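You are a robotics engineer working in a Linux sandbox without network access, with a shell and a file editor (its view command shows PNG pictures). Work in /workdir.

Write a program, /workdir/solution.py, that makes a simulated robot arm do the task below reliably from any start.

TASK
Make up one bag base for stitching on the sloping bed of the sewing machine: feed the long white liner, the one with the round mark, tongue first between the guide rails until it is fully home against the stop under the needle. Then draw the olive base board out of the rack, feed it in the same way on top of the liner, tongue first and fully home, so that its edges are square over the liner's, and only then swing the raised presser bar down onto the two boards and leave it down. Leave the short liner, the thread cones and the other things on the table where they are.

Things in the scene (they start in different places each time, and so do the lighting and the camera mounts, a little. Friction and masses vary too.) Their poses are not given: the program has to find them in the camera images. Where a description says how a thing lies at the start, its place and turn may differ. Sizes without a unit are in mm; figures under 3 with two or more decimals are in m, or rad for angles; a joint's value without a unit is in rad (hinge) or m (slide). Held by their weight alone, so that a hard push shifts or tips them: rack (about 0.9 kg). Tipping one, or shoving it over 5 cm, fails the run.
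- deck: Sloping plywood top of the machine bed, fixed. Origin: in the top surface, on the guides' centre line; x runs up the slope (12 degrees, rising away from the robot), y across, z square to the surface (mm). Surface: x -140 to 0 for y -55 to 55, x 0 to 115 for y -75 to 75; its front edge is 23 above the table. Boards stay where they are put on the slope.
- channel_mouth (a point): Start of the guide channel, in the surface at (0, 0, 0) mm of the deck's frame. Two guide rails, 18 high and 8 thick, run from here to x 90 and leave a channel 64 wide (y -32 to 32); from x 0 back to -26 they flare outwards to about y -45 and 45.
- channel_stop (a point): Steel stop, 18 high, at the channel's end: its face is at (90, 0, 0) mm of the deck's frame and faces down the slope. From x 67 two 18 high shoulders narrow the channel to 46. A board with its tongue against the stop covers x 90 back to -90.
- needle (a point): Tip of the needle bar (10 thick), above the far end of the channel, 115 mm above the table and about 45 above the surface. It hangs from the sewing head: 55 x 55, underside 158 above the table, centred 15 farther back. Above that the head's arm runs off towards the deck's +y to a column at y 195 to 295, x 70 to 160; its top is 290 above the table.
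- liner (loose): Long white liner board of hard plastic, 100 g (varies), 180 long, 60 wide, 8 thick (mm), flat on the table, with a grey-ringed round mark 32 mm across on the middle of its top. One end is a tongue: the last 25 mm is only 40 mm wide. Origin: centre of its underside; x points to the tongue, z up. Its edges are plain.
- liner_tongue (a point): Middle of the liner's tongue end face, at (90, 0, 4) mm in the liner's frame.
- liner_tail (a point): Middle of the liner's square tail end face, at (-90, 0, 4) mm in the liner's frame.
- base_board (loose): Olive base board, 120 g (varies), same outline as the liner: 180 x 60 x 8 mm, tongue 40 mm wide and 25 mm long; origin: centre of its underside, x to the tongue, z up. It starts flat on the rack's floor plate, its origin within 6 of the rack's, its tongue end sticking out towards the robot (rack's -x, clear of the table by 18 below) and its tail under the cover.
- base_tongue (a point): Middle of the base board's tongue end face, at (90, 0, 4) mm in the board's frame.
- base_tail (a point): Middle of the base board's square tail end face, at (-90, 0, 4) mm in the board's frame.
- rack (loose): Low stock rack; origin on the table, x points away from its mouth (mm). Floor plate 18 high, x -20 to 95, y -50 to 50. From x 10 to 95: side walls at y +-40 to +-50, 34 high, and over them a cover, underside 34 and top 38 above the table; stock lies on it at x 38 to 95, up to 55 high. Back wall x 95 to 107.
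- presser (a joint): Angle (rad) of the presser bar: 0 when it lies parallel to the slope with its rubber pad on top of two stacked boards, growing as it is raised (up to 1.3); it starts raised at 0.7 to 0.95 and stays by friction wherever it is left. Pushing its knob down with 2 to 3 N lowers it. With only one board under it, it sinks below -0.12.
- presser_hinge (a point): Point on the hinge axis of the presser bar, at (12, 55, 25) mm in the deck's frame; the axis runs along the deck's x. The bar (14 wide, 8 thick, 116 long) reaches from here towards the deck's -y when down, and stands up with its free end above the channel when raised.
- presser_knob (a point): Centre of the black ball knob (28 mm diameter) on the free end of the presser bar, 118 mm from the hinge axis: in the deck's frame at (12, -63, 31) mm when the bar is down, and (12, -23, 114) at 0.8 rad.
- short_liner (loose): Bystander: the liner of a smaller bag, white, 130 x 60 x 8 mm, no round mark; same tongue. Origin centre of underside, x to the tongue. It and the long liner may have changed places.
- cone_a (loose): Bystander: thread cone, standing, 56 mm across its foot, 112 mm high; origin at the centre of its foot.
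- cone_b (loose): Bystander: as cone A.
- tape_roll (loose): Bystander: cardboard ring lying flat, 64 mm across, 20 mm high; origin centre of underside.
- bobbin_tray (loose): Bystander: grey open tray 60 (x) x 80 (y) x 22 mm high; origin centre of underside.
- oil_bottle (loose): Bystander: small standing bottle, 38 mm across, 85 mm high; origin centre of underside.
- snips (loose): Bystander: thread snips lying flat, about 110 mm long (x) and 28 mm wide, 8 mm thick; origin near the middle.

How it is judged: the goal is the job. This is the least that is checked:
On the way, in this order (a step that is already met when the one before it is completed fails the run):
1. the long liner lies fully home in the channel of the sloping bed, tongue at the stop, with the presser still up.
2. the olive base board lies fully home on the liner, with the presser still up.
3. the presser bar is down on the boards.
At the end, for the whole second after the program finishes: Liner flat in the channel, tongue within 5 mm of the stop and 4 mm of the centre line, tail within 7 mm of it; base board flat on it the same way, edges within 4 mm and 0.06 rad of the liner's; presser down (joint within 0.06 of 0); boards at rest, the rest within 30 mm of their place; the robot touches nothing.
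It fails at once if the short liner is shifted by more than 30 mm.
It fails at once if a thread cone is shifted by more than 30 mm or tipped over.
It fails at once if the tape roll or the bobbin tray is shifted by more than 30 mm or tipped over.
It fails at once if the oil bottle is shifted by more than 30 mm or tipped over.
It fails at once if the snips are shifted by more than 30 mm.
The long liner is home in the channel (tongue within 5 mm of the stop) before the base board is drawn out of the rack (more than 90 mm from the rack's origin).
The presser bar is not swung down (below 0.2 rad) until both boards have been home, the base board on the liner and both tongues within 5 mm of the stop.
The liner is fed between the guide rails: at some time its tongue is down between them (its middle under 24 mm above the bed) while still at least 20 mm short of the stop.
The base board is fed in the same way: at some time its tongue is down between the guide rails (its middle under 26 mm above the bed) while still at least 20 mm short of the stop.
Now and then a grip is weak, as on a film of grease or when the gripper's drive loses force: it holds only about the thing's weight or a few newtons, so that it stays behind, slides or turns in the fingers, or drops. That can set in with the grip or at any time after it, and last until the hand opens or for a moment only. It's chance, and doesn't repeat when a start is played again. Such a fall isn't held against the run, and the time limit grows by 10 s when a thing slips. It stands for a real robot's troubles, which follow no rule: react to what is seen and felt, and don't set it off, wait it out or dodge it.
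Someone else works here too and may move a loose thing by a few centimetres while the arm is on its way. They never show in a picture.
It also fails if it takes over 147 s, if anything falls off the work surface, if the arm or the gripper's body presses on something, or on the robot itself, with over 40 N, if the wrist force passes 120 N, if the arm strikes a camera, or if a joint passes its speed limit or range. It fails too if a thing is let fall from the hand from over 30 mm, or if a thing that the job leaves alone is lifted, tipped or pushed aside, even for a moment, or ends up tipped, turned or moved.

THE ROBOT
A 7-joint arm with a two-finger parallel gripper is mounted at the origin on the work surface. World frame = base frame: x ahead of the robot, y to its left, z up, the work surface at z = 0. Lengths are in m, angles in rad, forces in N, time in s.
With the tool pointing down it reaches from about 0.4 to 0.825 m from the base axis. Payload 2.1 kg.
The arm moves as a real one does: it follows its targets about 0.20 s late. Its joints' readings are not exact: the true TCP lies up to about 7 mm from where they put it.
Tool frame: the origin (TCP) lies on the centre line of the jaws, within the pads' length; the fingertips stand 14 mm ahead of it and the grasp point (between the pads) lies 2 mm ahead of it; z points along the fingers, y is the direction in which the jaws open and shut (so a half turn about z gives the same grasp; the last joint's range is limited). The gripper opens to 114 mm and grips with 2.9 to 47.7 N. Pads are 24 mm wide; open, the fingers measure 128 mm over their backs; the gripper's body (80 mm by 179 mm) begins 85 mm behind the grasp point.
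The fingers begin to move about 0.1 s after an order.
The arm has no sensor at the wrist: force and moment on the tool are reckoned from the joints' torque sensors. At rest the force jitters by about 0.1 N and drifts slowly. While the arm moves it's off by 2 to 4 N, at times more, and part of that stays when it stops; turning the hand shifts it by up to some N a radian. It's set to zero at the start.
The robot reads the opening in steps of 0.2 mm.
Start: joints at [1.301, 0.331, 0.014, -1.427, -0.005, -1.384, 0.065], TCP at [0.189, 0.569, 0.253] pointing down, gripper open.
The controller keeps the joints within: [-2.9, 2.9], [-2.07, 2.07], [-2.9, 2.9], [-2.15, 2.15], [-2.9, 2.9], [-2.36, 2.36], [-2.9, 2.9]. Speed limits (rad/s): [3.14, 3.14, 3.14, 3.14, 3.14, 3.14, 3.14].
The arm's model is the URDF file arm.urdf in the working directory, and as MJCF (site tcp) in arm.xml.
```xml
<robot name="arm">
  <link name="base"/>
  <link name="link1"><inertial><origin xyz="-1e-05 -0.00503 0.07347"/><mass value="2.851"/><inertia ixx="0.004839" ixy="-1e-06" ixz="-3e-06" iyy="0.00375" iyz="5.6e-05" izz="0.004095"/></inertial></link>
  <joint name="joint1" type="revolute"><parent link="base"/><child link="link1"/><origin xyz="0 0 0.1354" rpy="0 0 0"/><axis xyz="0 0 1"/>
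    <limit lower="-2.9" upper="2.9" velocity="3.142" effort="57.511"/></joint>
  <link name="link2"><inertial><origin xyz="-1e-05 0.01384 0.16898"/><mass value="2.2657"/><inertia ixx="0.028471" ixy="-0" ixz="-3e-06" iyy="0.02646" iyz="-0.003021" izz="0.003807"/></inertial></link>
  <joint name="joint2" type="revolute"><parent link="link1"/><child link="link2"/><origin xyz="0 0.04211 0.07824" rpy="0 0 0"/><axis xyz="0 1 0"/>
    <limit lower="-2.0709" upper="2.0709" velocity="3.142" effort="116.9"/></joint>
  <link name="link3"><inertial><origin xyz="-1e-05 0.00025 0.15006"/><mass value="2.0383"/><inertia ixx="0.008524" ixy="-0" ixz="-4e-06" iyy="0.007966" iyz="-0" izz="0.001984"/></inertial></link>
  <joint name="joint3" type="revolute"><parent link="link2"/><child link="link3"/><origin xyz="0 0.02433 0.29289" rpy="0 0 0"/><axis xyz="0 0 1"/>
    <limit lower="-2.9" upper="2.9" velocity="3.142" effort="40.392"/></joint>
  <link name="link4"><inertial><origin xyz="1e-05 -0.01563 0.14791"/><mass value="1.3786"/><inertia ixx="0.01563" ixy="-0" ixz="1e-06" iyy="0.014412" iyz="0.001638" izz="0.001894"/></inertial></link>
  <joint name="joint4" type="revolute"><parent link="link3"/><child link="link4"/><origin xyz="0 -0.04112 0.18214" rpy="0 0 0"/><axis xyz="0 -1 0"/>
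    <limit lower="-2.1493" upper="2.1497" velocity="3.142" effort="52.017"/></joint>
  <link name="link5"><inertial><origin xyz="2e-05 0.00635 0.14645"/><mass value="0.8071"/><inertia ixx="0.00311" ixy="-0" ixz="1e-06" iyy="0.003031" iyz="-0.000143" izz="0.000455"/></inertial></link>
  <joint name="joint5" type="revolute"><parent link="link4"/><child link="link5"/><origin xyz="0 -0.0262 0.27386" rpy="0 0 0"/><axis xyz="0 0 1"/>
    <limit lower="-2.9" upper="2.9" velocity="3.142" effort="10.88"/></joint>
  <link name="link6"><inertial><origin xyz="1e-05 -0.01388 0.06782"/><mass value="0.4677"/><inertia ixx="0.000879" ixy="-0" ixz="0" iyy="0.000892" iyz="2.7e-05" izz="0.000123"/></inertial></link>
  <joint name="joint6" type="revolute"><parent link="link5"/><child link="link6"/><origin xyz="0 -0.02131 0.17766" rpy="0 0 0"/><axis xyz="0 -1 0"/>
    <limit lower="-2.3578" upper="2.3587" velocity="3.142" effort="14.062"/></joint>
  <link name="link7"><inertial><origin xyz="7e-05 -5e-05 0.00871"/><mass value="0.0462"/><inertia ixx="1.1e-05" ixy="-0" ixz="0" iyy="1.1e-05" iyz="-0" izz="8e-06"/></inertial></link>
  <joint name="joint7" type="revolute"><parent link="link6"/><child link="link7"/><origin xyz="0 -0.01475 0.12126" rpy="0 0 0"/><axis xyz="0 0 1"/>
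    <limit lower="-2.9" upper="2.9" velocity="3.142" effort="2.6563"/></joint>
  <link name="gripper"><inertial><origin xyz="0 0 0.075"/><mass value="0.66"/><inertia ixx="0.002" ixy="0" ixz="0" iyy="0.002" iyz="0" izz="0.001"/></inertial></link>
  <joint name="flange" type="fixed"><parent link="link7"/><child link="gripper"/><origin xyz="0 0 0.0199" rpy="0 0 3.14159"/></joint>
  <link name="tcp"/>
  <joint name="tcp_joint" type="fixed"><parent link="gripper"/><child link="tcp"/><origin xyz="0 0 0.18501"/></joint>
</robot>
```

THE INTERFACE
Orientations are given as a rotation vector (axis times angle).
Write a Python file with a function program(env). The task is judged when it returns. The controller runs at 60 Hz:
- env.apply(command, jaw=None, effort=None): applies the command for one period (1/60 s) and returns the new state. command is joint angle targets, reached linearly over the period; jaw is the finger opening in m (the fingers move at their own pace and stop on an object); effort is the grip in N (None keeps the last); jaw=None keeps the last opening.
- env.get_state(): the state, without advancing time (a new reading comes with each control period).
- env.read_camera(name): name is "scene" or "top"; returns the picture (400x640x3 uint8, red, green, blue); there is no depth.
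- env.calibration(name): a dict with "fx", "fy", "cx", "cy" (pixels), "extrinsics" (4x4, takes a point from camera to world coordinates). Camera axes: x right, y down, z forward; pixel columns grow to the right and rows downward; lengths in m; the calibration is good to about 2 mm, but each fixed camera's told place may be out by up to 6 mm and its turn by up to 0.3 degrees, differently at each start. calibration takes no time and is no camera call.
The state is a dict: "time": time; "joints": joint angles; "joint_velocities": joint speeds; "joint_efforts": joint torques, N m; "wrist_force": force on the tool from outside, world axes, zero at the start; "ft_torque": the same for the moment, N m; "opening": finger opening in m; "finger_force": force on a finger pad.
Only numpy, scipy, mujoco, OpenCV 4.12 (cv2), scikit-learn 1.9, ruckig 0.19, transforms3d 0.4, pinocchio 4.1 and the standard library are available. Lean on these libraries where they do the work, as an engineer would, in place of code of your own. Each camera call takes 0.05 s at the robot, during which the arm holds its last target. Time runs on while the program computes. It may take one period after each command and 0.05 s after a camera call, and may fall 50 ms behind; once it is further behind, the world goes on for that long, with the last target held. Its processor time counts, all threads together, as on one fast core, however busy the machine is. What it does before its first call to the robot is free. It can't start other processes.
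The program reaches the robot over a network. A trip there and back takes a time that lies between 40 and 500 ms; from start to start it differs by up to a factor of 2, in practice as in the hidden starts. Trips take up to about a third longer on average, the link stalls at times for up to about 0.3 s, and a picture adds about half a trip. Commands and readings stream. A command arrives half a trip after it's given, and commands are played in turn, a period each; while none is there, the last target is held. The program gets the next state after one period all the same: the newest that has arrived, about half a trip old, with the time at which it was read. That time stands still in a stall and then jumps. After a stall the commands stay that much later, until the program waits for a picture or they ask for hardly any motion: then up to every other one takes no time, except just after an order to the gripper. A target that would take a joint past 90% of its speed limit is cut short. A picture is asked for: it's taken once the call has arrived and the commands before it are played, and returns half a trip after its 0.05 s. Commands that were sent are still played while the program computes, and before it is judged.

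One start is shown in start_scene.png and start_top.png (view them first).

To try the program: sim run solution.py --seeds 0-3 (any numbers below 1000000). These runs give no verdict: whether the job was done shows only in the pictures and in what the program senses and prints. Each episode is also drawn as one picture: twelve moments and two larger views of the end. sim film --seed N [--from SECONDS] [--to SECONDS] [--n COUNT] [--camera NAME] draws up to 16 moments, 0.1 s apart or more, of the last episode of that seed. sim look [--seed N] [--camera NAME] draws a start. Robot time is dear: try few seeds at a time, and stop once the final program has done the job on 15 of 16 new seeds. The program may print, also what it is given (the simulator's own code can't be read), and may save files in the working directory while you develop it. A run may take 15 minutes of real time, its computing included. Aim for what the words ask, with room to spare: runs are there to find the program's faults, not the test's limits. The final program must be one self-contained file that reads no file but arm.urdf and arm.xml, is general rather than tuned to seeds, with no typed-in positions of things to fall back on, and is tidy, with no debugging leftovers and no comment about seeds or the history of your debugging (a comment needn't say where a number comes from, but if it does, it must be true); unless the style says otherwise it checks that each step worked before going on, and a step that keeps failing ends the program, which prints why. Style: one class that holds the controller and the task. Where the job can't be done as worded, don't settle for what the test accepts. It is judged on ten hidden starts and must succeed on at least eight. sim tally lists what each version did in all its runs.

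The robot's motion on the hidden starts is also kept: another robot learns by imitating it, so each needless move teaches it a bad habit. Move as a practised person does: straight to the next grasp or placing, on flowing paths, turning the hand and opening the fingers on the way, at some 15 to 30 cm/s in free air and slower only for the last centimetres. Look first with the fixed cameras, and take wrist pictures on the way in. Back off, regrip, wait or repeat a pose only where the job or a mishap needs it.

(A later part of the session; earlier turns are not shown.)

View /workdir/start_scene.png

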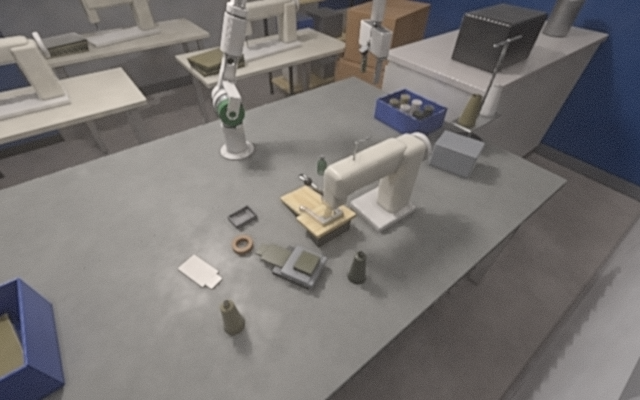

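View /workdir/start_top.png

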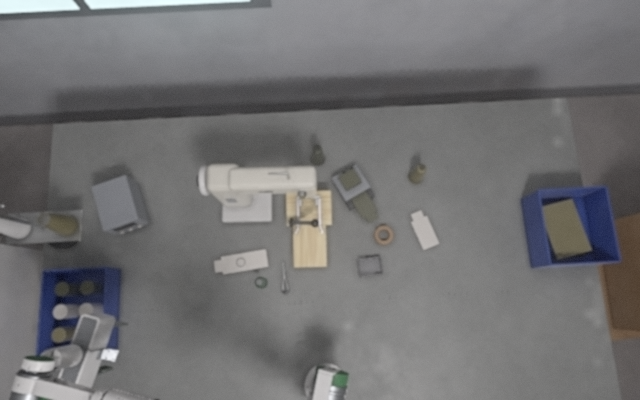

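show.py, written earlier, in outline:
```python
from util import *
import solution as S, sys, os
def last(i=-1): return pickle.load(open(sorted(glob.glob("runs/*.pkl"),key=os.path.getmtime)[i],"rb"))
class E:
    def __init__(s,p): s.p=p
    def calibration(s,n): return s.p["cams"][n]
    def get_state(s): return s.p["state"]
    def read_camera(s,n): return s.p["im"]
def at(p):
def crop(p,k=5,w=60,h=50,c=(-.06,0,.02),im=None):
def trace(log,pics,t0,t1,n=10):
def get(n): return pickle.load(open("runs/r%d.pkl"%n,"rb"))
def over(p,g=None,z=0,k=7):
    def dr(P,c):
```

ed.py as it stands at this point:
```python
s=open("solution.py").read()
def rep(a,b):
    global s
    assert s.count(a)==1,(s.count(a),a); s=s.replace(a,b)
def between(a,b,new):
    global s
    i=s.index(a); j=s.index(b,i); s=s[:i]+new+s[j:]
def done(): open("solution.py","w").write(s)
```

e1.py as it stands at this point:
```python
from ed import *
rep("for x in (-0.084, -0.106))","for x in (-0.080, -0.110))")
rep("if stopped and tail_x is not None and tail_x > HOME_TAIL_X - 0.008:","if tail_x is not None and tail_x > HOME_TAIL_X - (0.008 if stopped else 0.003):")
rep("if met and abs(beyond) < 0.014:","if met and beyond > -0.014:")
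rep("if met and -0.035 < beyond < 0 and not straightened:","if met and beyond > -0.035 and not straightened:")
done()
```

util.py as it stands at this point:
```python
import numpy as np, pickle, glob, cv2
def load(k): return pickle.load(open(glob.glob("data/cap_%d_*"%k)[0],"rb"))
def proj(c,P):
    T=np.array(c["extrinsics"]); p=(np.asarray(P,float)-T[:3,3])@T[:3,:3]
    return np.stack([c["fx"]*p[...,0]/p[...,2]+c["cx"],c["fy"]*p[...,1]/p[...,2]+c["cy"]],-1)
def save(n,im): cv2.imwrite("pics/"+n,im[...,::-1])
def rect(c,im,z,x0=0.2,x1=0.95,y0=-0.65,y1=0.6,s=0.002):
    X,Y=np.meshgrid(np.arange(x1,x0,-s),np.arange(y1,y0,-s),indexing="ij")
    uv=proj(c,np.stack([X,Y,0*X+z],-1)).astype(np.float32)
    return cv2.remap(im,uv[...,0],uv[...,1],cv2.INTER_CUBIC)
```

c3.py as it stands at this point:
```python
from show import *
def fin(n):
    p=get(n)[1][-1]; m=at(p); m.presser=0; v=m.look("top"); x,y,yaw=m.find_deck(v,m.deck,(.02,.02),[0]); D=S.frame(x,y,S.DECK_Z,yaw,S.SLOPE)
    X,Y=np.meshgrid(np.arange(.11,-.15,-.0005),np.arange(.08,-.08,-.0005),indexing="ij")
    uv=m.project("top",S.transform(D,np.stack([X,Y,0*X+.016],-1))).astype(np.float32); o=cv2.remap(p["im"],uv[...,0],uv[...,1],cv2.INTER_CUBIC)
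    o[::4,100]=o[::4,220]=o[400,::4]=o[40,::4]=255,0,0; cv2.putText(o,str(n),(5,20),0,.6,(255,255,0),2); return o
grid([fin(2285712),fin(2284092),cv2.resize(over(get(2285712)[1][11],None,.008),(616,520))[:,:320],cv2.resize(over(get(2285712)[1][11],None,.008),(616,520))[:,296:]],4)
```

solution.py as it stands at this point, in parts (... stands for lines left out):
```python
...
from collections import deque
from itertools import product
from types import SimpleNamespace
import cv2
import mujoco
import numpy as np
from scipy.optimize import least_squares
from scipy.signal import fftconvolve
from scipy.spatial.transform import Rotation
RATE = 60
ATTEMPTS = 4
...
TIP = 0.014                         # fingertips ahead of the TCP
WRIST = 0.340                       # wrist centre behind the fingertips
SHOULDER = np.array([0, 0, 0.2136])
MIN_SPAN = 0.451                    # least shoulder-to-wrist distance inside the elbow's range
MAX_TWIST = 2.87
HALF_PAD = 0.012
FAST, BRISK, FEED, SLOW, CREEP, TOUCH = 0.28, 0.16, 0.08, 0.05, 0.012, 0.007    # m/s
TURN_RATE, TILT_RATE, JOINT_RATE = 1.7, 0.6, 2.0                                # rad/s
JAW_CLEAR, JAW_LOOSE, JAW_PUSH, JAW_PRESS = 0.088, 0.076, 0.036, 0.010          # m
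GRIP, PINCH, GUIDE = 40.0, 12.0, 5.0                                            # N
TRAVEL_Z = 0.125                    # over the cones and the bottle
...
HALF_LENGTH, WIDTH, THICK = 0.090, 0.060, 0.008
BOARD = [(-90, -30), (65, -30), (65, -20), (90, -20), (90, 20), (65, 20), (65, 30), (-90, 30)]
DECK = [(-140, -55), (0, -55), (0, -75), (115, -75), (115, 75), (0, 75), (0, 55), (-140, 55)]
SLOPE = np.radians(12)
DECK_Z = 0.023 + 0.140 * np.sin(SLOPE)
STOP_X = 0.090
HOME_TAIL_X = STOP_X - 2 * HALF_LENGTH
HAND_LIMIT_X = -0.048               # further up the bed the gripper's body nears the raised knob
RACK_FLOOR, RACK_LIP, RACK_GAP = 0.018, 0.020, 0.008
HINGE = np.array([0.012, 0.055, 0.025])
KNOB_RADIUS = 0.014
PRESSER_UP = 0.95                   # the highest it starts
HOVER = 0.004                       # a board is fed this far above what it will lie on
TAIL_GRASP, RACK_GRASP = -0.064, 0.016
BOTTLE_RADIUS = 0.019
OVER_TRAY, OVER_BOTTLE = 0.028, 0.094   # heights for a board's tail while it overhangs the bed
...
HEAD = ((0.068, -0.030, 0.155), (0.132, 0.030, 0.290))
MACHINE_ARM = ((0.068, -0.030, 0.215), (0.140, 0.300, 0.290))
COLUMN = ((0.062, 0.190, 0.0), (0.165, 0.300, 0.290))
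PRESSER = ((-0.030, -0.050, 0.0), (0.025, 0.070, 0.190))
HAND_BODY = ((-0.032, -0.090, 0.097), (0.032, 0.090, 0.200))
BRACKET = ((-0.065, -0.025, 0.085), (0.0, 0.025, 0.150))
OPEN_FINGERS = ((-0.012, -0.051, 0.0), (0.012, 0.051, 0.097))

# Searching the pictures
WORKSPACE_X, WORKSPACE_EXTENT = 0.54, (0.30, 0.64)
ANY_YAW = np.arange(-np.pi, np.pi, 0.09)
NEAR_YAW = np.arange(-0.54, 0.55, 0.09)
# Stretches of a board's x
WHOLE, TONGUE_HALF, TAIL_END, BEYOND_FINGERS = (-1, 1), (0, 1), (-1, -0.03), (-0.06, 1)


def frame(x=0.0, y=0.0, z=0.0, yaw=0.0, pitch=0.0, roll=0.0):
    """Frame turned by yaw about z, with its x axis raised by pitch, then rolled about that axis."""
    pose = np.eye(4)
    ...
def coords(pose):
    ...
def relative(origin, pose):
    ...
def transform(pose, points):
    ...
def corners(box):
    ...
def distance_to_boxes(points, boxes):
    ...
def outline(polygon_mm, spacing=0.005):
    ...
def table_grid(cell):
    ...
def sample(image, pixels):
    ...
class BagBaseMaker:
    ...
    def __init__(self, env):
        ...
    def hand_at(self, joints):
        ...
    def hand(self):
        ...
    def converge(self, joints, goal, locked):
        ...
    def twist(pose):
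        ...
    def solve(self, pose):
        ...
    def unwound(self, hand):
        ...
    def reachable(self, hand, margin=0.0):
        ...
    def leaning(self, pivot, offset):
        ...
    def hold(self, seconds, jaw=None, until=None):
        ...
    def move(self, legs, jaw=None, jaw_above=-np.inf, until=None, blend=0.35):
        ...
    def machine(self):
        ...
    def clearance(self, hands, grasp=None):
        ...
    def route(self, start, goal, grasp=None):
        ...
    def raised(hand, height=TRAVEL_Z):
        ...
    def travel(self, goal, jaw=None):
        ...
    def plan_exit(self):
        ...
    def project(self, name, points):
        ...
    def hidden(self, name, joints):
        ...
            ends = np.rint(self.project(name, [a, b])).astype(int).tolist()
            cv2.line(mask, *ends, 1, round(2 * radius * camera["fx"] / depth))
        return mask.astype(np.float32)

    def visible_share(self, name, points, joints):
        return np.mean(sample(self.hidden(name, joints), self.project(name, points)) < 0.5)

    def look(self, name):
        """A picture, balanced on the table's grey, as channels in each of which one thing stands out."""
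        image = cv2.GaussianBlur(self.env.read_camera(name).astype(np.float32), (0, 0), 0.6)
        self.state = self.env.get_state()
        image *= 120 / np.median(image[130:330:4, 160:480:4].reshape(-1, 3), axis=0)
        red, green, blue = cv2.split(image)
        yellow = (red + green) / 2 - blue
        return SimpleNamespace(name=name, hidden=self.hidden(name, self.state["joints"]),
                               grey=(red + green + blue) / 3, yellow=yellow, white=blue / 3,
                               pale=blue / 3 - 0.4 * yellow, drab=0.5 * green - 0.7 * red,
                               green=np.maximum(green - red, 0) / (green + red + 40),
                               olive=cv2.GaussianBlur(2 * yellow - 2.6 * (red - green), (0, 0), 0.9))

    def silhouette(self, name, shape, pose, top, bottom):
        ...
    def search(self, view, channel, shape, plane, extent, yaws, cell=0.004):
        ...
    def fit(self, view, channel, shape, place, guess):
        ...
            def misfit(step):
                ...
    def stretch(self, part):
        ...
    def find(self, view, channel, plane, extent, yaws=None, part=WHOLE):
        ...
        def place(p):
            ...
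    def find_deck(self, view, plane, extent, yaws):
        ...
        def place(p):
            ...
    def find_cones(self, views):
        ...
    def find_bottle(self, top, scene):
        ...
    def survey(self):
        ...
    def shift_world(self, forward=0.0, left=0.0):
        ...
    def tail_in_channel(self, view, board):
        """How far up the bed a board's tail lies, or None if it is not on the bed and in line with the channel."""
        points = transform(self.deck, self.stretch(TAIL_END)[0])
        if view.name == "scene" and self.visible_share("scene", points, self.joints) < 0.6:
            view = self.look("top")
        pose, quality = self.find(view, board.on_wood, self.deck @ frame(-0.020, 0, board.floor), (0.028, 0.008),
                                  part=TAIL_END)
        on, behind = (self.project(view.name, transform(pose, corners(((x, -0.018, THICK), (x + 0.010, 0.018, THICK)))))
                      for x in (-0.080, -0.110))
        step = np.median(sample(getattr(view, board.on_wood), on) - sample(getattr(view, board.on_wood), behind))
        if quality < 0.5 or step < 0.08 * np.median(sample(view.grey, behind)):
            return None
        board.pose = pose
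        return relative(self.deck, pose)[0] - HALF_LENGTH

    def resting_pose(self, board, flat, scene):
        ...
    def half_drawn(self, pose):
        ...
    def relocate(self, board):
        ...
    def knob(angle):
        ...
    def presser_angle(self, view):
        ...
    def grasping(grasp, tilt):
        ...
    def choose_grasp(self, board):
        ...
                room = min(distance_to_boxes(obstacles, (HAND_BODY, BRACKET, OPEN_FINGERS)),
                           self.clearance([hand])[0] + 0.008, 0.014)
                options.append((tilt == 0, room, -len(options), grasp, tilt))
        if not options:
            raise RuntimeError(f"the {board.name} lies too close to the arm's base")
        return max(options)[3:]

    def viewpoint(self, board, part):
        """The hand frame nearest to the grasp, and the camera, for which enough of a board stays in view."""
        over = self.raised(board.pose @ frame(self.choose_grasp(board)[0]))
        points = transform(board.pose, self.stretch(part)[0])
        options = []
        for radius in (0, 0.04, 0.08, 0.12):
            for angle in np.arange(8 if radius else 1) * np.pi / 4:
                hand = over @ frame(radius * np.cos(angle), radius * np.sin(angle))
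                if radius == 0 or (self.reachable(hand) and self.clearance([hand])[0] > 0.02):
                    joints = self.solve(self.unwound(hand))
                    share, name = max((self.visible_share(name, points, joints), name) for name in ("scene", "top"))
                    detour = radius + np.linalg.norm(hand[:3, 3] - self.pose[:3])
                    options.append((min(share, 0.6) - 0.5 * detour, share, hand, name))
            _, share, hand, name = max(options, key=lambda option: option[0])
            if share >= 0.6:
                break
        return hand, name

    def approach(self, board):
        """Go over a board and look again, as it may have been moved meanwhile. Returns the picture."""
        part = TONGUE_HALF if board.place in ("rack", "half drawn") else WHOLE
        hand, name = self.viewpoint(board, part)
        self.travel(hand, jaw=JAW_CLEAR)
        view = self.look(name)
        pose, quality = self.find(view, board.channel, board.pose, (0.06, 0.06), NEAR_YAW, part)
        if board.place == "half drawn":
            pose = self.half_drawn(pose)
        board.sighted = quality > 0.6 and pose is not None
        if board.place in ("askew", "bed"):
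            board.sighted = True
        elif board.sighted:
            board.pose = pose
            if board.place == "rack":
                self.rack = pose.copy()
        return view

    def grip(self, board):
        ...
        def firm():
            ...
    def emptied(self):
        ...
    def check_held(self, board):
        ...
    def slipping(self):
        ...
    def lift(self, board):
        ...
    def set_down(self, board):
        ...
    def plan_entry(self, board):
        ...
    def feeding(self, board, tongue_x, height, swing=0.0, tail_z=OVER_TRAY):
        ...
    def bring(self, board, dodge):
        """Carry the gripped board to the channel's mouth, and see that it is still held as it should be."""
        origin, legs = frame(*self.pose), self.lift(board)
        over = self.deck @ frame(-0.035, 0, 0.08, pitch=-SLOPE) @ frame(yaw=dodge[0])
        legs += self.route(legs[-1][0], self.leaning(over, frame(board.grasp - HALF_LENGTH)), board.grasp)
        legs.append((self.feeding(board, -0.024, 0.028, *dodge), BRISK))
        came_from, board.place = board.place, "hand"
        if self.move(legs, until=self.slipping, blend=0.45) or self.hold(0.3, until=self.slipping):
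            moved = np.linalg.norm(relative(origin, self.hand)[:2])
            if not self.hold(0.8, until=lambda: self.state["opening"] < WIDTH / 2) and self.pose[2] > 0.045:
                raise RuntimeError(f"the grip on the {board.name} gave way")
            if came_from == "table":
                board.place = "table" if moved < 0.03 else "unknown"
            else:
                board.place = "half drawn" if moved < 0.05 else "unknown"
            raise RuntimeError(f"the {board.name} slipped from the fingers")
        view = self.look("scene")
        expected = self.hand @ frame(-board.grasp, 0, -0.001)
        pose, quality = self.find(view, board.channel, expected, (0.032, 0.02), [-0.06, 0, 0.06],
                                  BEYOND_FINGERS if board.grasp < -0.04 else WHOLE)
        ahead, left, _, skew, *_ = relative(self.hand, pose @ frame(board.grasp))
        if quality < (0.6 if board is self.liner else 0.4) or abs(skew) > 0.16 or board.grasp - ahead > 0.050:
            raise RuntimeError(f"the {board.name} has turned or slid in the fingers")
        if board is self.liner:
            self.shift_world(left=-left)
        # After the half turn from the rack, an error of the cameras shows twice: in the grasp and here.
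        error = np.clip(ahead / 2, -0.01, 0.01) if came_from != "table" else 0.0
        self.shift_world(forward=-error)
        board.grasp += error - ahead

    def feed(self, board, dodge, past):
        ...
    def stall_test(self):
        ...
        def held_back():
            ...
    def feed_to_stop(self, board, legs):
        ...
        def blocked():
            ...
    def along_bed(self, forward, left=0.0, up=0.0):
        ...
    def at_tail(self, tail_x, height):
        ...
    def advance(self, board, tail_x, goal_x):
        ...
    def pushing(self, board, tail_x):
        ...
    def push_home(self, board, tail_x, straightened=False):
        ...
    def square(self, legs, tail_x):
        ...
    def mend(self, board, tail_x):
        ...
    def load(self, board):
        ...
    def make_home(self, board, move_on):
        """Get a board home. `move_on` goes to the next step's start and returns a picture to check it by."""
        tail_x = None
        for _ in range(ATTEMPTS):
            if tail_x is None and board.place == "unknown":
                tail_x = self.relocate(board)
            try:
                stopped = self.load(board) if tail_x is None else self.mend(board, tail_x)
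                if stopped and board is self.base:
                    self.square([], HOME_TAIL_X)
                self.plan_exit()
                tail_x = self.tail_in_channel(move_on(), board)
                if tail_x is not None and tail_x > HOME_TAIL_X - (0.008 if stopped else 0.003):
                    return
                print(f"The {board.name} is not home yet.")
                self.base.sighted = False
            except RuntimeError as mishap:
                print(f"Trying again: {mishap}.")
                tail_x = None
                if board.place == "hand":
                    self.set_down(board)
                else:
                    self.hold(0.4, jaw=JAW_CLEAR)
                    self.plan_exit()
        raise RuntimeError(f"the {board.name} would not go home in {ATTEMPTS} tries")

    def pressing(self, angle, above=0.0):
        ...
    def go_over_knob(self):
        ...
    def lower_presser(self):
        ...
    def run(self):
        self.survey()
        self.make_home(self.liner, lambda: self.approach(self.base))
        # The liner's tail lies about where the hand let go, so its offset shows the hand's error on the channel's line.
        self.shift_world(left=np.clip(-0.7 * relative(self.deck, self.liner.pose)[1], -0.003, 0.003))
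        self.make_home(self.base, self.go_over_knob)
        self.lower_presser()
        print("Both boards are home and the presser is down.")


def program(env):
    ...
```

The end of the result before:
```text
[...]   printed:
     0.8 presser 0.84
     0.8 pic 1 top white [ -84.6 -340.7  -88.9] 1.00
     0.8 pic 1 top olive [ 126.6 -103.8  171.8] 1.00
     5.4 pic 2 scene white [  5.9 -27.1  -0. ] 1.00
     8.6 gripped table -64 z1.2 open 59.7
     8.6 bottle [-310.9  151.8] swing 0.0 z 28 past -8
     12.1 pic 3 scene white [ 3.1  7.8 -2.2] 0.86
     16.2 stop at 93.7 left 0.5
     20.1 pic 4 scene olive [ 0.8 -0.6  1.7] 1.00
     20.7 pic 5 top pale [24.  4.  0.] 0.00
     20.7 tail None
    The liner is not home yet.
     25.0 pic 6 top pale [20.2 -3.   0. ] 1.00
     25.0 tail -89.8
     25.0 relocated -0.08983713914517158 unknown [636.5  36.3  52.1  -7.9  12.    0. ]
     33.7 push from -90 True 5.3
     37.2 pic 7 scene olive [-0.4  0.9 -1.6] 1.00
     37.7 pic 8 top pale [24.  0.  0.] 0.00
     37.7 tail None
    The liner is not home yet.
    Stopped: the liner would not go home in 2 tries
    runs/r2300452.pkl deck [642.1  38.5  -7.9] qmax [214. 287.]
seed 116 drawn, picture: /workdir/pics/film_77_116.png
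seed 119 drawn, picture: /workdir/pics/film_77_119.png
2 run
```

```bash
cd /workdir && cat > c6.py <<'E'
from show import *
log,pics=get(2300862); l2,p2=get(2300452)
for n in (2300862,2300452,2290892,2285712,2260502,2269202,2270291,2271222,2265989,2284092,2277284,2274637,2272369,2249680):
    L,P=get(n); cal={k:dict(v) for k,v in P[0]["cams"].items()}
    class E2(E):
        def read_camera(s,k): return P[0 if k=="top" else 1]["im"]
    m=S.BagBaseMaker(E2(P[0])); top,sc=m.look("top"),m.look("scene")
    a=m.find_deck(top,S.frame(S.WORKSPACE_X,0,S.DECK_Z),(.26,.45),np.arange(-.6,.61,.06)); m.deck=S.frame(*a[:2],S.DECK_Z,a[2],S.SLOPE); sc.hidden=m.hidden("scene",m.joints)
    b=m.find_deck(sc,m.deck@S.frame(z=-.005),(.032,.032),[0]); D=P[-1]["deck"]
    print(n,"top rel final",(S.relative(D,S.frame(*a[:2],S.DECK_Z,a[2],S.SLOPE))[[0,1,3]]*[1e3,1e3,57.3]).round(1),"scene",(S.relative(D,S.frame(*b[:2],S.DECK_Z,b[2],S.SLOPE))[[0,1,3]]*[1e3,1e3,57.3]).round(1),(S.coords(D)[[0,1,3]]*[1e3,1e3,57.3]).round())
grid([over(pics[4],-.064),over(pics[5],None,0),over(pics[-1],None,.008),over(pics[6],.016),over(p2[4],None,0),over(p2[5],None,0)])
trace(log,pics,22,26,12)
E
python c6.py
```

View /workdir/pics/a.png

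```text
2300862 top rel final [-4.5 10.5 -0.3] scene [-1.4  4.9  1. ] [521. 228.  11.]
2300452 top rel final [-4.1 15.3 -0.1] scene [-6.4  4.1  0.4] [642.  39.  -8.]
2290892 top rel final [-0.   7.8 -0.2] scene [1.3 7.6 0.6] [534.   2.   2.]
2285712 top rel final [ 1.7  8.7 -0. ] scene [-11.    9.4   0.1] [570.  -5. -11.]
2260502 top rel final [ 6.2  5.4 -0.1] scene [-5.1  8.7  0.3] [607.  80.   6.]
2269202 top rel final [-1.1 -0.9 -0.1] scene [0.1 3.  0.4] [561. 194.   2.]
2270291 top rel final [-10.1   2.7  -0.3] scene [-7.5 -3.3  0.8] [569. 177. -10.]
2271222 top rel final [-5.7  8.9 -0.1] scene [-12.9   6.8   0.3] [624. 206. -10.]
2265989 top rel final [-1.5 -2.2 -0. ] scene [ 5.8 -6.8  0.1] [522. 173.   7.]
2284092 top rel final [-2.7  6.5 -0.1] scene [-1.6 12.3  0.2] [576.  63.  -8.]
2277284 top rel final [4.  7.3 0. ] scene [-4.   9.6 -0. ] [615. 134.  -9.]
2274637 top rel final [-1.6  5.1 -0.2] scene [1.6 6.5 0.7] [636.  25.  -2.]
2272369 top rel final [ 0.3  4.2 -0.2] scene [-0.3  2.5  0.6] [616.  15.  -5.]
2249680 top rel final [0.3 3.1 0. ] scene [-4.2  9.5 -0.1] [572. 117.  -6.]
22.05 [-105.    -5.2   15.1   -0.    -3.8] [-164.2   -1.3   52.1    0.1  -12.4] [-1.6 -0.4  1.4] 59.5 40.0 0.28
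22.37 [-90.   -5.2   9.4  -0.   -1.5] [-145.3   -5.4   32.     0.   -10.2] [-2.2 -2.8  0.5] 59.5 40.0 0.24
22.52 [-74.7  -5.2   5.8   0.   -0.1] [-134.1   -5.1   26.5   -0.    -8.4] [-2.2 -2.7  1.1] 60.0 5.0 0.23
22.76 [-63.9  -5.2   5.6  -0.   -0. ] [-117.2   -3.3   19.5    0.5   -5.7] [-2.3  0.4  0.7] 60.0 5.0 0.30
22.95 [-61.2  -5.2   5.6  -0.    0. ] [-101.    -3.1   14.1    0.3   -3.2] [-3.5  0.4  1.3] 60.0 5.1 0.21
23.09 [-58.8  -5.2   5.6  -0.    0. ] [-91.9  -4.   10.1   0.2  -1.8] [-3.5  1.1  0.7] 60.2 5.1 0.22
23.36 [-56.4  -5.2   5.6  -0.    0. ] [-78.3  -5.5   5.1   0.   -0.7] [-3.2  1.8  0.3] 60.7 5.2 0.14
23.54 [-54.   -5.2   5.6  -0.    0. ] [-66.4  -4.8   5.3   0.   -0.1] [-4.   2.2  0.5] 60.7 5.1 0.07
23.77 [-51.6  -5.2   5.6  -0.    0. ] [-62.1  -4.6   5.4  -0.   -0.1] [-5.4  2.3  0.6] 60.7 5.1 0.03
23.94 [-49.2  -5.2   5.6  -0.    0. ] [-59.5  -4.3   5.5   0.   -0.1] [-5.   3.9  0. ] 59.7 39.7 0.03
24.06 [-46.8  -5.2   5.6  -0.    0. ] [-58.3  -4.2   5.4   0.   -0.1] [-5.2  4.1 -0.2] 59.7 39.7 0.03
24.37 [-44.4  -5.2   5.6  -0.    0. ] [-51.9  -3.9   5.8   0.    0.3] [-3.5  3.1  1. ] 59.5 39.8 0.04
24.55 [-42.   -5.2   5.6  -0.   -0. ] [-51.9  -3.9   5.6   0.1  -0. ] [-4.3  4.2  1.6] 59.5 39.8 0.04
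24.75 [-39.6  -5.2   5.6  -0.    0. ] [-51.8  -4.    5.4   0.1  -0.3] [-5.7  4.6  2.3] 59.5 39.8 0.03
24.97 [-39.1  -5.1   5.6  -0.   -0. ] [-51.8  -4.    4.8   0.1  -0.6] [-7.6  5.6  2.8] 59.5 39.8 0.02
25.17 [-50.4  -3.1   5.6  -0.   -0. ] [-51.8  -4.    4.2   0.1  -0.9] [-10.1   5.6   3.8] 59.5 39.8 0.02
25.35 [-50.8  -3.    5.6  -0.    0. ] [-51.7  -4.    3.7   0.1  -1.1] [-12.5   6.2   4.3] 59.5 39.8 0.03
25.57 [-50.8  -3.    5.6  -0.    0. ] [-51.7  -4.    3.1   0.1  -1.4] [-14.6   5.9   5.5] 59.5 39.8 0.02
25.68 [-50.8  -3.    6.8  -0.   -0. ] [-51.7  -4.    3.1   0.1  -1.5] [-14.5   5.5   5.9] 59.5 39.8 0.00
25.93 [-50.4  -3.   24.6  -0.   -0.6] [-51.8  -3.7   3.7  -0.   -0.7] [-6.6  3.   1.3] 59.5 39.8 0.04
```

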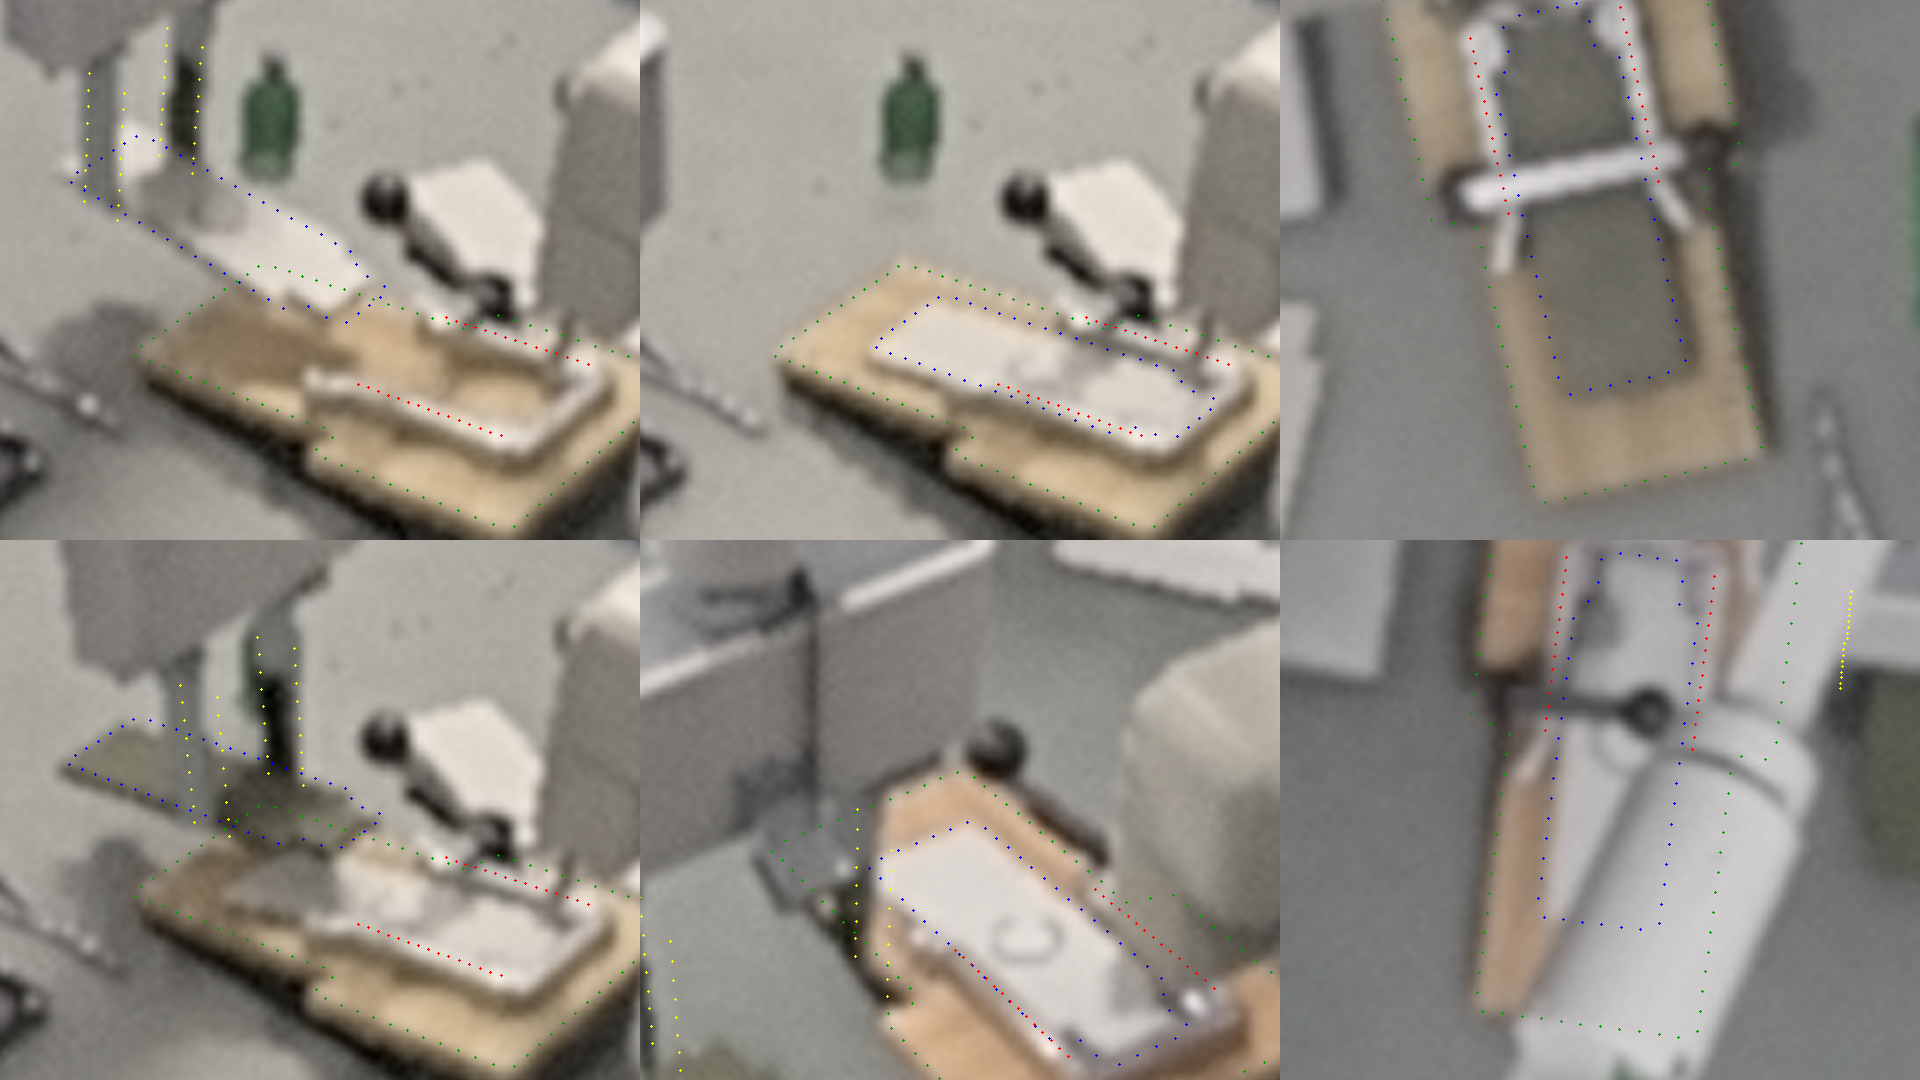

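```bash
cd /workdir && cat > e1.py <<'E'
from ed import *
rep('''        ahead, left, _, skew, *_ = relative(self.hand, pose @ frame(board.grasp))
''','''        ahead, left, _, skew, *_ = relative(expected, pose)
''')
rep('''            self.shift_world(left=-left)
        # After''','''            self.shift_world(left=-0.75 * left)     # not in full: seen aslant, an error of height shows here too
        # After''')
rep('''        points = transform(self.deck, self.stretch(TAIL_END)[0])
        if view.name == "scene" and self.visible_share("scene", points, self.joints) < 0.6:
            view = self.look("top")
''','''        points = transform(self.deck, self.stretch(TAIL_END)[0])
        share, name = self.best_view(points, self.joints)
        if self.visible_share(view.name, points, self.joints) < min(share, ENOUGH_IN_VIEW):
            view = self.look(name)
''')
rep('''    def look(self, name):''','''    def best_view(self, points, joints):
        """The largest share of the points that one camera sees, and that camera's name."""
        return max((self.visible_share(name, points, joints), name) for name in self.cameras)

    def look(self, name):''')
between("    def viewpoint(","    def approach(",'''    def viewpoint(self, board, part):
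        """The hand frame nearest to the grasp, and the camera, for which enough of a board stays in view.

        From over the rack the liner's tail in the channel has to be in view as well."""
        over = self.raised(board.pose @ frame(self.choose_grasp(board)[0]))
        points, tail = transform(board.pose, self.stretch(part)[0]), transform(self.deck, self.stretch(TAIL_END)[0])
        options = []
        for radius in (0, 0.04, 0.08, 0.12):
            for angle in np.arange(8 if radius else 1) * np.pi / 4:
                hand = over @ frame(radius * np.cos(angle), radius * np.sin(angle))
                if radius == 0 or (self.reachable(hand) and self.clearance([hand])[0] > 0.02):
                    joints = self.solve(self.unwound(hand))
                    share, name = self.best_view(points, joints)
                    if board.place == "rack":
                        share = min(share, self.best_view(tail, joints)[0])
                    detour = radius + np.linalg.norm(hand[:3, 3] - self.pose[:3])
                    options.append((min(share, ENOUGH_IN_VIEW) - 0.5 * detour, share, hand, name))
            _, share, hand, name = max(options, key=lambda option: option[0])
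            if share >= ENOUGH_IN_VIEW:
                break
        return hand, name

''')
rep('''# Stretches of a board's x''','''ENOUGH_IN_VIEW = 0.6                # share of an outline
# Stretches of a board's x''')
rep('''                if tail_x is not None and tail_x > HOME_TAIL_X - (0.008 if stopped else 0.003):
                    return
''','''                if tail_x is not None:
                    home = tail_x > HOME_TAIL_X - (0.008 if stopped else 0.003)
                    if board is self.liner or not home:
                        # The tail lies about where the hand let go, and so shows its error on the channel's line.
                        self.shift_world(left=np.clip(-0.7 * relative(self.deck, board.pose)[1], -0.003, 0.003))
                    if home:
                        return
''')
between("        # The liner's tail lies about where","        self.make_home(self.base","")
done()
E
python e1.py; awk 'length>120{print FILENAME": "FNR": "length}' solution.py; python mock.py nom jam mend dropB | grep -i "crash\|error\| 0 t" | cut -c1-120
cat > mc.py <<'E'
from util import *
import solution as S, time
class E:
    def __init__(s,d): s.d=d
    def calibration(s,n): return s.d[n+"_cal"]
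    def get_state(s): return dict(s.d["state"],opening=.076)
rng=np.random.default_rng(0); R=[]; D=[load(k) for k in range(12)]; K=[]
for i in range(400):
    m=S.BagBaseMaker(E(D[i%12])); dy=rng.uniform(0,.23); ry=rng.uniform(-.29,min(-.07,dy-.14))
    m.deck=S.frame(rng.uniform(.52,.64),dy,S.DECK_Z,rng.uniform(-.2,.2),S.SLOPE); m.presser=.85
    m.base.pose=S.frame(rng.uniform(.52,.67),ry,.018,np.pi+rng.uniform(-.6,.25)); m.rack=m.base.pose.copy()
    m.pose=S.coords(m.deck@S.frame(-.064)); t=time.process_time(); h,n=m.viewpoint(m.base,S.TONGUE_HALF); t=time.process_time()-t
    q=m.solve(m.unwound(h)); m.state["opening"]=.088; tail=S.transform(m.deck,m.stretch(S.TAIL_END)[0])
    R.append([np.linalg.norm(S.relative(m.base.pose@S.frame(.016),h)[:2]),m.best_view(tail,q)[0],m.visible_share(n,S.transform(m.base.pose,m.stretch(S.TONGUE_HALF)[0]),q),t])
    m.state["opening"]=.01; K.append(m.best_view(tail,m.solve(m.unwound(m.pressing(.95,.012))))[0])
R=np.array(R); print(np.unique(R[:,0].round(2),return_counts=True),np.sort(R[:,1])[:12].round(2),np.sort(R[:,2])[:12].round(2),R[:,3].max(),min(K))
E
python mc.py; sed -i 's/^grid.*/grid([fin(2300862),fin(2290892),fin(2269202)],3)/' c3.py; python c3.py
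```

View /workdir/pics/a.png

```text
nom 0 t35 v1.67 q4 2.137 q7 2.76 head 34  Both boards are home and the presser is down. 
jam 0 t38 v1.67 q4 2.139 q7 2.76 head 34  The liner has caught on a shoulder of the channel: straightening it. Both boar
mend 0 t67 v1.67 q4 2.139 q7 2.76 head 38  The liner is not home yet. The base board is not home yet. The base board is 
dropB 0 t59 v1.67 q4 2.137 q7 2.78 head 6  Trying again: the base board slipped from the fingers. Both boards are home a
(array([0.  , 0.04, 0.08]), array([387,  12,   1])) [0.61 0.67 0.69 0.75 0.75 0.78 0.81 0.81 0.89 0.89 0.92 0.92] [0.73 0.75 0.75 0.77 0.77 0.77 0.77 0.77 0.77 0.77 0.8  0.8 ] 0.051248717 0.8888888888888888
```

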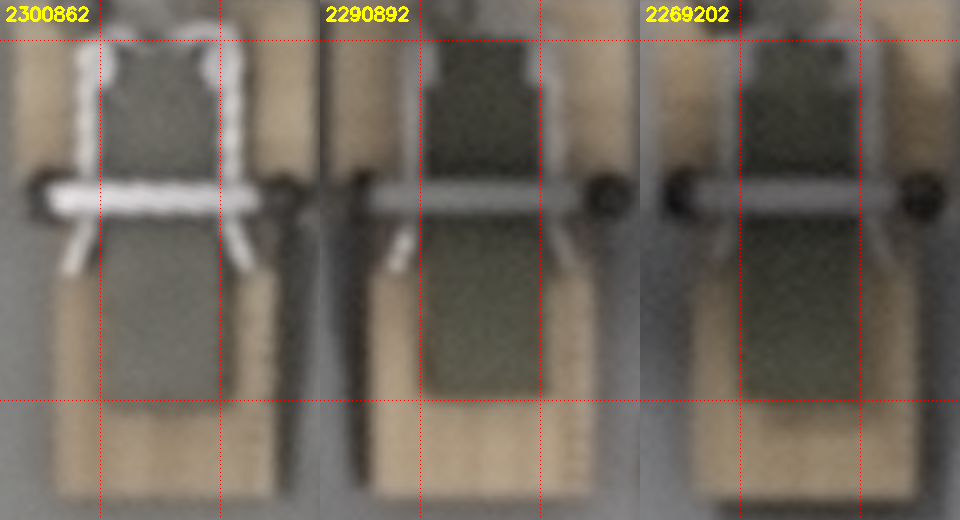

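```bash
cd /workdir && sed -i 's/(0.008 if stopped else 0.003)/(0.011 if stopped else 0.003)/' solution.py && sim run solution.py --seeds 116,119,120,121; sim tally | tail -1
```

```text
seed 116: ran (63.51 s, 0.16 s of it while the program computed)
  peaks (forces smoothed over 0.04 s; joint_speed as a share of its limit): {'wrist_N': 21.44, 'joint_speed': 0.48}
  printed:
    Trying again: the liner slipped from the fingers.
    Trying again: the grip on the liner gave way.
    Both boards are home and the presser is down.
seed 119: ran (41.99 s, 0.19 s of it while the program computed)
  peaks (forces smoothed over 0.04 s; joint_speed as a share of its limit): {'wrist_N': 17.52, 'joint_speed': 0.52}; upsets: ['liner was moved 27 mm at 4.8 s']
  printed:
    Both boards are home and the presser is down.
seed 120: ran (42.85 s, 0.17 s of it while the program computed)
  peaks (forces smoothed over 0.04 s; joint_speed as a share of its limit): {'wrist_N': 17.82, 'joint_speed': 0.5}
  printed:
    Both boards are home and the presser is down.
seed 121: ran (44.79 s, 0.17 s of it while the program computed)
  peaks (forces smoothed over 0.04 s; joint_speed as a share of its limit): {'wrist_N': 17.29, 'joint_speed': 0.54}; upsets: ['liner was moved 15 mm at 3.1 s']
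  printed:
    Trying again: the base board slipped from the fingers.
    Both boards are home and the presser is down.
seed 116 drawn, picture: /workdir/pics/film_81_116.png
seed 119 drawn, picture: /workdir/pics/film_81_119.png
seed 120 drawn, picture: /workdir/pics/film_81_120.png
seed 121 drawn, picture: /workdir/pics/film_81_121.png
4 run
version 31, solution.py as it stands: 4 runs, on seeds 116,119-121; peak wrist force 21 N, highest fall 0 mm, largest shift of a thing to be left alone 0 mm
```

```bash
cd /workdir && python - <<'E'
from show import *
for n,a,b in ((2300862,10.2,12.4),(2290892,9.6,11.9),(2265989,9.4,11.7)):
    log,pics=get(n); m=at(pics[-1]); print(n)
    for pose,q,st,j in log[::7]:
        if a<=st["time"]<=b: print("  %.2f z %.1f open %.1f f %.1f Fz %.1f"%(st["time"],m.hand_at(st["joints"])[2,3]*1e3,st["opening"]*1e3,st["finger_force"],st["wrist_force"][2]))
E
sim run solution.py --seeds 122-126; sim tally | tail -1
```

```text
2300862
  10.23 z -0.2 open 85.9 f 5.2 Fz 11.5
  10.35 z -0.2 open 72.4 f 4.3 Fz 9.2
  10.41 z -0.2 open 64.6 f 4.6 Fz 9.3
  10.53 z -0.2 open 59.7 f 41.1 Fz 9.6
  10.74 z -0.2 open 60.0 f 7.5 Fz 9.6
  10.86 z -0.2 open 60.0 f 6.3 Fz 9.5
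  10.97 z -0.2 open 60.0 f 6.0 Fz 9.5
  11.06 z -0.2 open 60.0 f 5.9 Fz 9.5
  11.18 z -0.2 open 60.0 f 5.9 Fz 9.5
  11.32 z -0.2 open 60.0 f 5.5 Fz 8.7
  11.40 z -0.2 open 60.0 f 5.1 Fz 7.1
  11.54 z -0.2 open 60.0 f 5.6 Fz 6.6
  11.67 z -0.2 open 60.0 f 5.8 Fz 6.4
  11.78 z -0.2 open 60.0 f 5.8 Fz 6.5
  11.88 z -0.1 open 60.0 f 5.8 Fz 6.5
  11.99 z -0.1 open 60.0 f 5.8 Fz 6.5
  12.11 z -0.2 open 60.0 f 5.8 Fz 6.5
  12.25 z 0.4 open 73.4 f 5.7 Fz 11.0
  12.34 z 0.9 open 84.5 f 7.3 Fz 14.3
2290892
  9.67 z -0.2 open 84.3 f 5.1 Fz 11.7
  9.78 z -0.2 open 71.2 f 5.0 Fz 11.5
  9.86 z -0.2 open 60.4 f 25.2 Fz 11.5
  10.03 z -0.2 open 59.8 f 41.3 Fz 11.5
  10.14 z -0.1 open 60.0 f 7.5 Fz 10.2
  10.26 z -0.2 open 60.0 f 5.6 Fz 10.3
  10.36 z -0.2 open 60.0 f 5.2 Fz 10.3
  10.44 z -0.2 open 60.0 f 5.1 Fz 10.3
  10.62 z -0.1 open 60.0 f 3.1 Fz 6.4
  10.72 z 0.3 open 60.0 f 1.2 Fz 0.4
  10.80 z 1.4 open 60.0 f 2.8 Fz -0.4
  10.93 z 3.6 open 59.8 f 4.6 Fz -1.0
  11.05 z 5.5 open 59.8 f 4.6 Fz -1.7
  11.17 z 7.0 open 56.6 f 7.3 Fz 7.8
  11.30 z 8.0 open 20.6 f 0.4 Fz -0.4
  11.42 z 8.0 open 2.0 f 0.3 Fz 0.3
  11.53 z 8.0 open 6.3 f 0.6 Fz 0.9
  11.60 z 8.0 open 14.5 f 0.7 Fz 0.8
  11.72 z 8.0 open 29.9 f 0.8 Fz 1.2
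  11.88 z 8.0 open 51.2 f 0.8 Fz 1.7
2265989
  9.43 z -0.1 open 87.7 f 4.9 Fz 11.0
  9.53 z -0.1 open 78.7 f 4.8 Fz 10.0
  9.68 z -0.1 open 59.7 f 41.1 Fz 9.2
  9.81 z -0.2 open 59.7 f 40.4 Fz 9.3
  9.91 z -0.1 open 59.8 f 15.0 Fz 9.3
  9.99 z -0.1 open 60.0 f 11.1 Fz 9.2
  10.15 z -0.1 open 60.0 f 10.7 Fz 9.2
  10.25 z -0.1 open 60.0 f 10.3 Fz 8.2
  10.39 z -0.0 open 59.8 f 10.0 Fz 1.9
  10.46 z 0.5 open 59.8 f 10.2 Fz -1.5
  10.62 z 17.9 open 41.7 f 0.0 Fz -0.6
  10.68 z 27.9 open 28.1 f 0.0 Fz -1.2
  10.86 z 72.4 open 0.9 f 0.0 Fz -1.5
  10.96 z 89.1 open 0.5 f 0.0 Fz 0.0
  11.02 z 93.5 open 0.5 f 0.0 Fz 0.0
  11.02 z 93.5 open 0.5 f 0.0 Fz 0.0
  11.29 z 98.6 open 3.4 f 0.0 Fz -1.9
  11.44 z 99.2 open 21.6 f 0.0 Fz -2.2
  11.56 z 99.5 open 37.4 f 0.0 Fz -2.4
  11.67 z 99.6 open 52.0 f 0.0 Fz -2.4
seed 122: ran (42.84 s, 0.17 s of it while the program computed)
  peaks (forces smoothed over 0.04 s; joint_speed as a share of its limit): {'wrist_N': 19.89, 'joint_speed': 0.51}; upsets: ['liner was moved 25 mm at 3.5 s']
  printed:
    Both boards are home and the presser is down.
seed 123: ran (46.6 s, 0.17 s of it while the program computed)
  peaks (forces smoothed over 0.04 s; joint_speed as a share of its limit): {'wrist_N': 19.42, 'joint_speed': 0.44}; upsets: ['liner was moved 18 mm at 4.6 s']
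  printed:
    Both boards are home and the presser is down.
seed 124: ran (41.34 s, 0.19 s of it while the program computed)
  peaks (forces smoothed over 0.04 s; joint_speed as a share of its limit): {'wrist_N': 20.21, 'joint_speed': 0.55}
  printed:
    Both boards are home and the presser is down.
seed 125: ran (47.45 s, 0.19 s of it while the program computed)
  peaks (forces smoothed over 0.04 s; joint_speed as a share of its limit): {'wrist_N': 17.68, 'joint_speed': 0.56}; upsets: ['liner was moved 32 mm at 4.6 s']
  printed:
    Both boards are home and the presser is down.
seed 126: ran (40.68 s, 0.17 s of it while the program computed)
  peaks (forces smoothed over 0.04 s; joint_speed as a share of its limit): {'wrist_N': 17.59, 'joint_speed': 0.55}; upsets: ['liner was moved 18 mm at 3.0 s']
  printed:
    Both boards are home and the presser is down.
seed 122 drawn, picture: /workdir/pics/film_86_122.png
seed 123 drawn, picture: /workdir/pics/film_86_123.png
seed 124 drawn, picture: /workdir/pics/film_86_124.png
seed 125 drawn, picture: /workdir/pics/film_86_125.png
seed 126 drawn, picture: /workdir/pics/film_86_126.png
5 run
version 31, solution.py as it stands: 9 runs, on seeds 116,119-126; peak wrist force 21 N, highest fall 21 mm, largest shift of a thing to be left alone 13 mm
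```

```bash
cd /workdir && for k in 122 123 124 125 126; do sim film --seed $k --from 0 --to 40 --n 2 --camera top >/dev/null; done; python - <<'E'
import cv2,glob,os,numpy as np
t=[]
for k in range(122,127):
    f=sorted(glob.glob("pics/part_*_%d.png"%k),key=os.path.getmtime)[-1]; im=cv2.imread(f,0); print(im.shape)
    w=im.shape[1]//2 if im.shape[0]>300 else 300; a,b=im[:,:w],im[:,w:2*w]
    o=np.dstack([b,b,a]); h=o.shape[0]; o=cv2.resize(o[h//5:h*4//5,w//6:w*5//6],(640,430),interpolation=cv2.INTER_CUBIC); cv2.putText(o,str(k),(5,25),0,.8,(0,255,255),2); t.append(o)
t.append(0*t[0]); cv2.imwrite("pics/a.png",np.vstack([np.hstack(t[:3]),np.hstack(t[3:])]))
E
```

View /workdir/pics/a.png

```text
(450, 1200)
(450, 1200)
(450, 1200)
(450, 1200)
(450, 1200)
```

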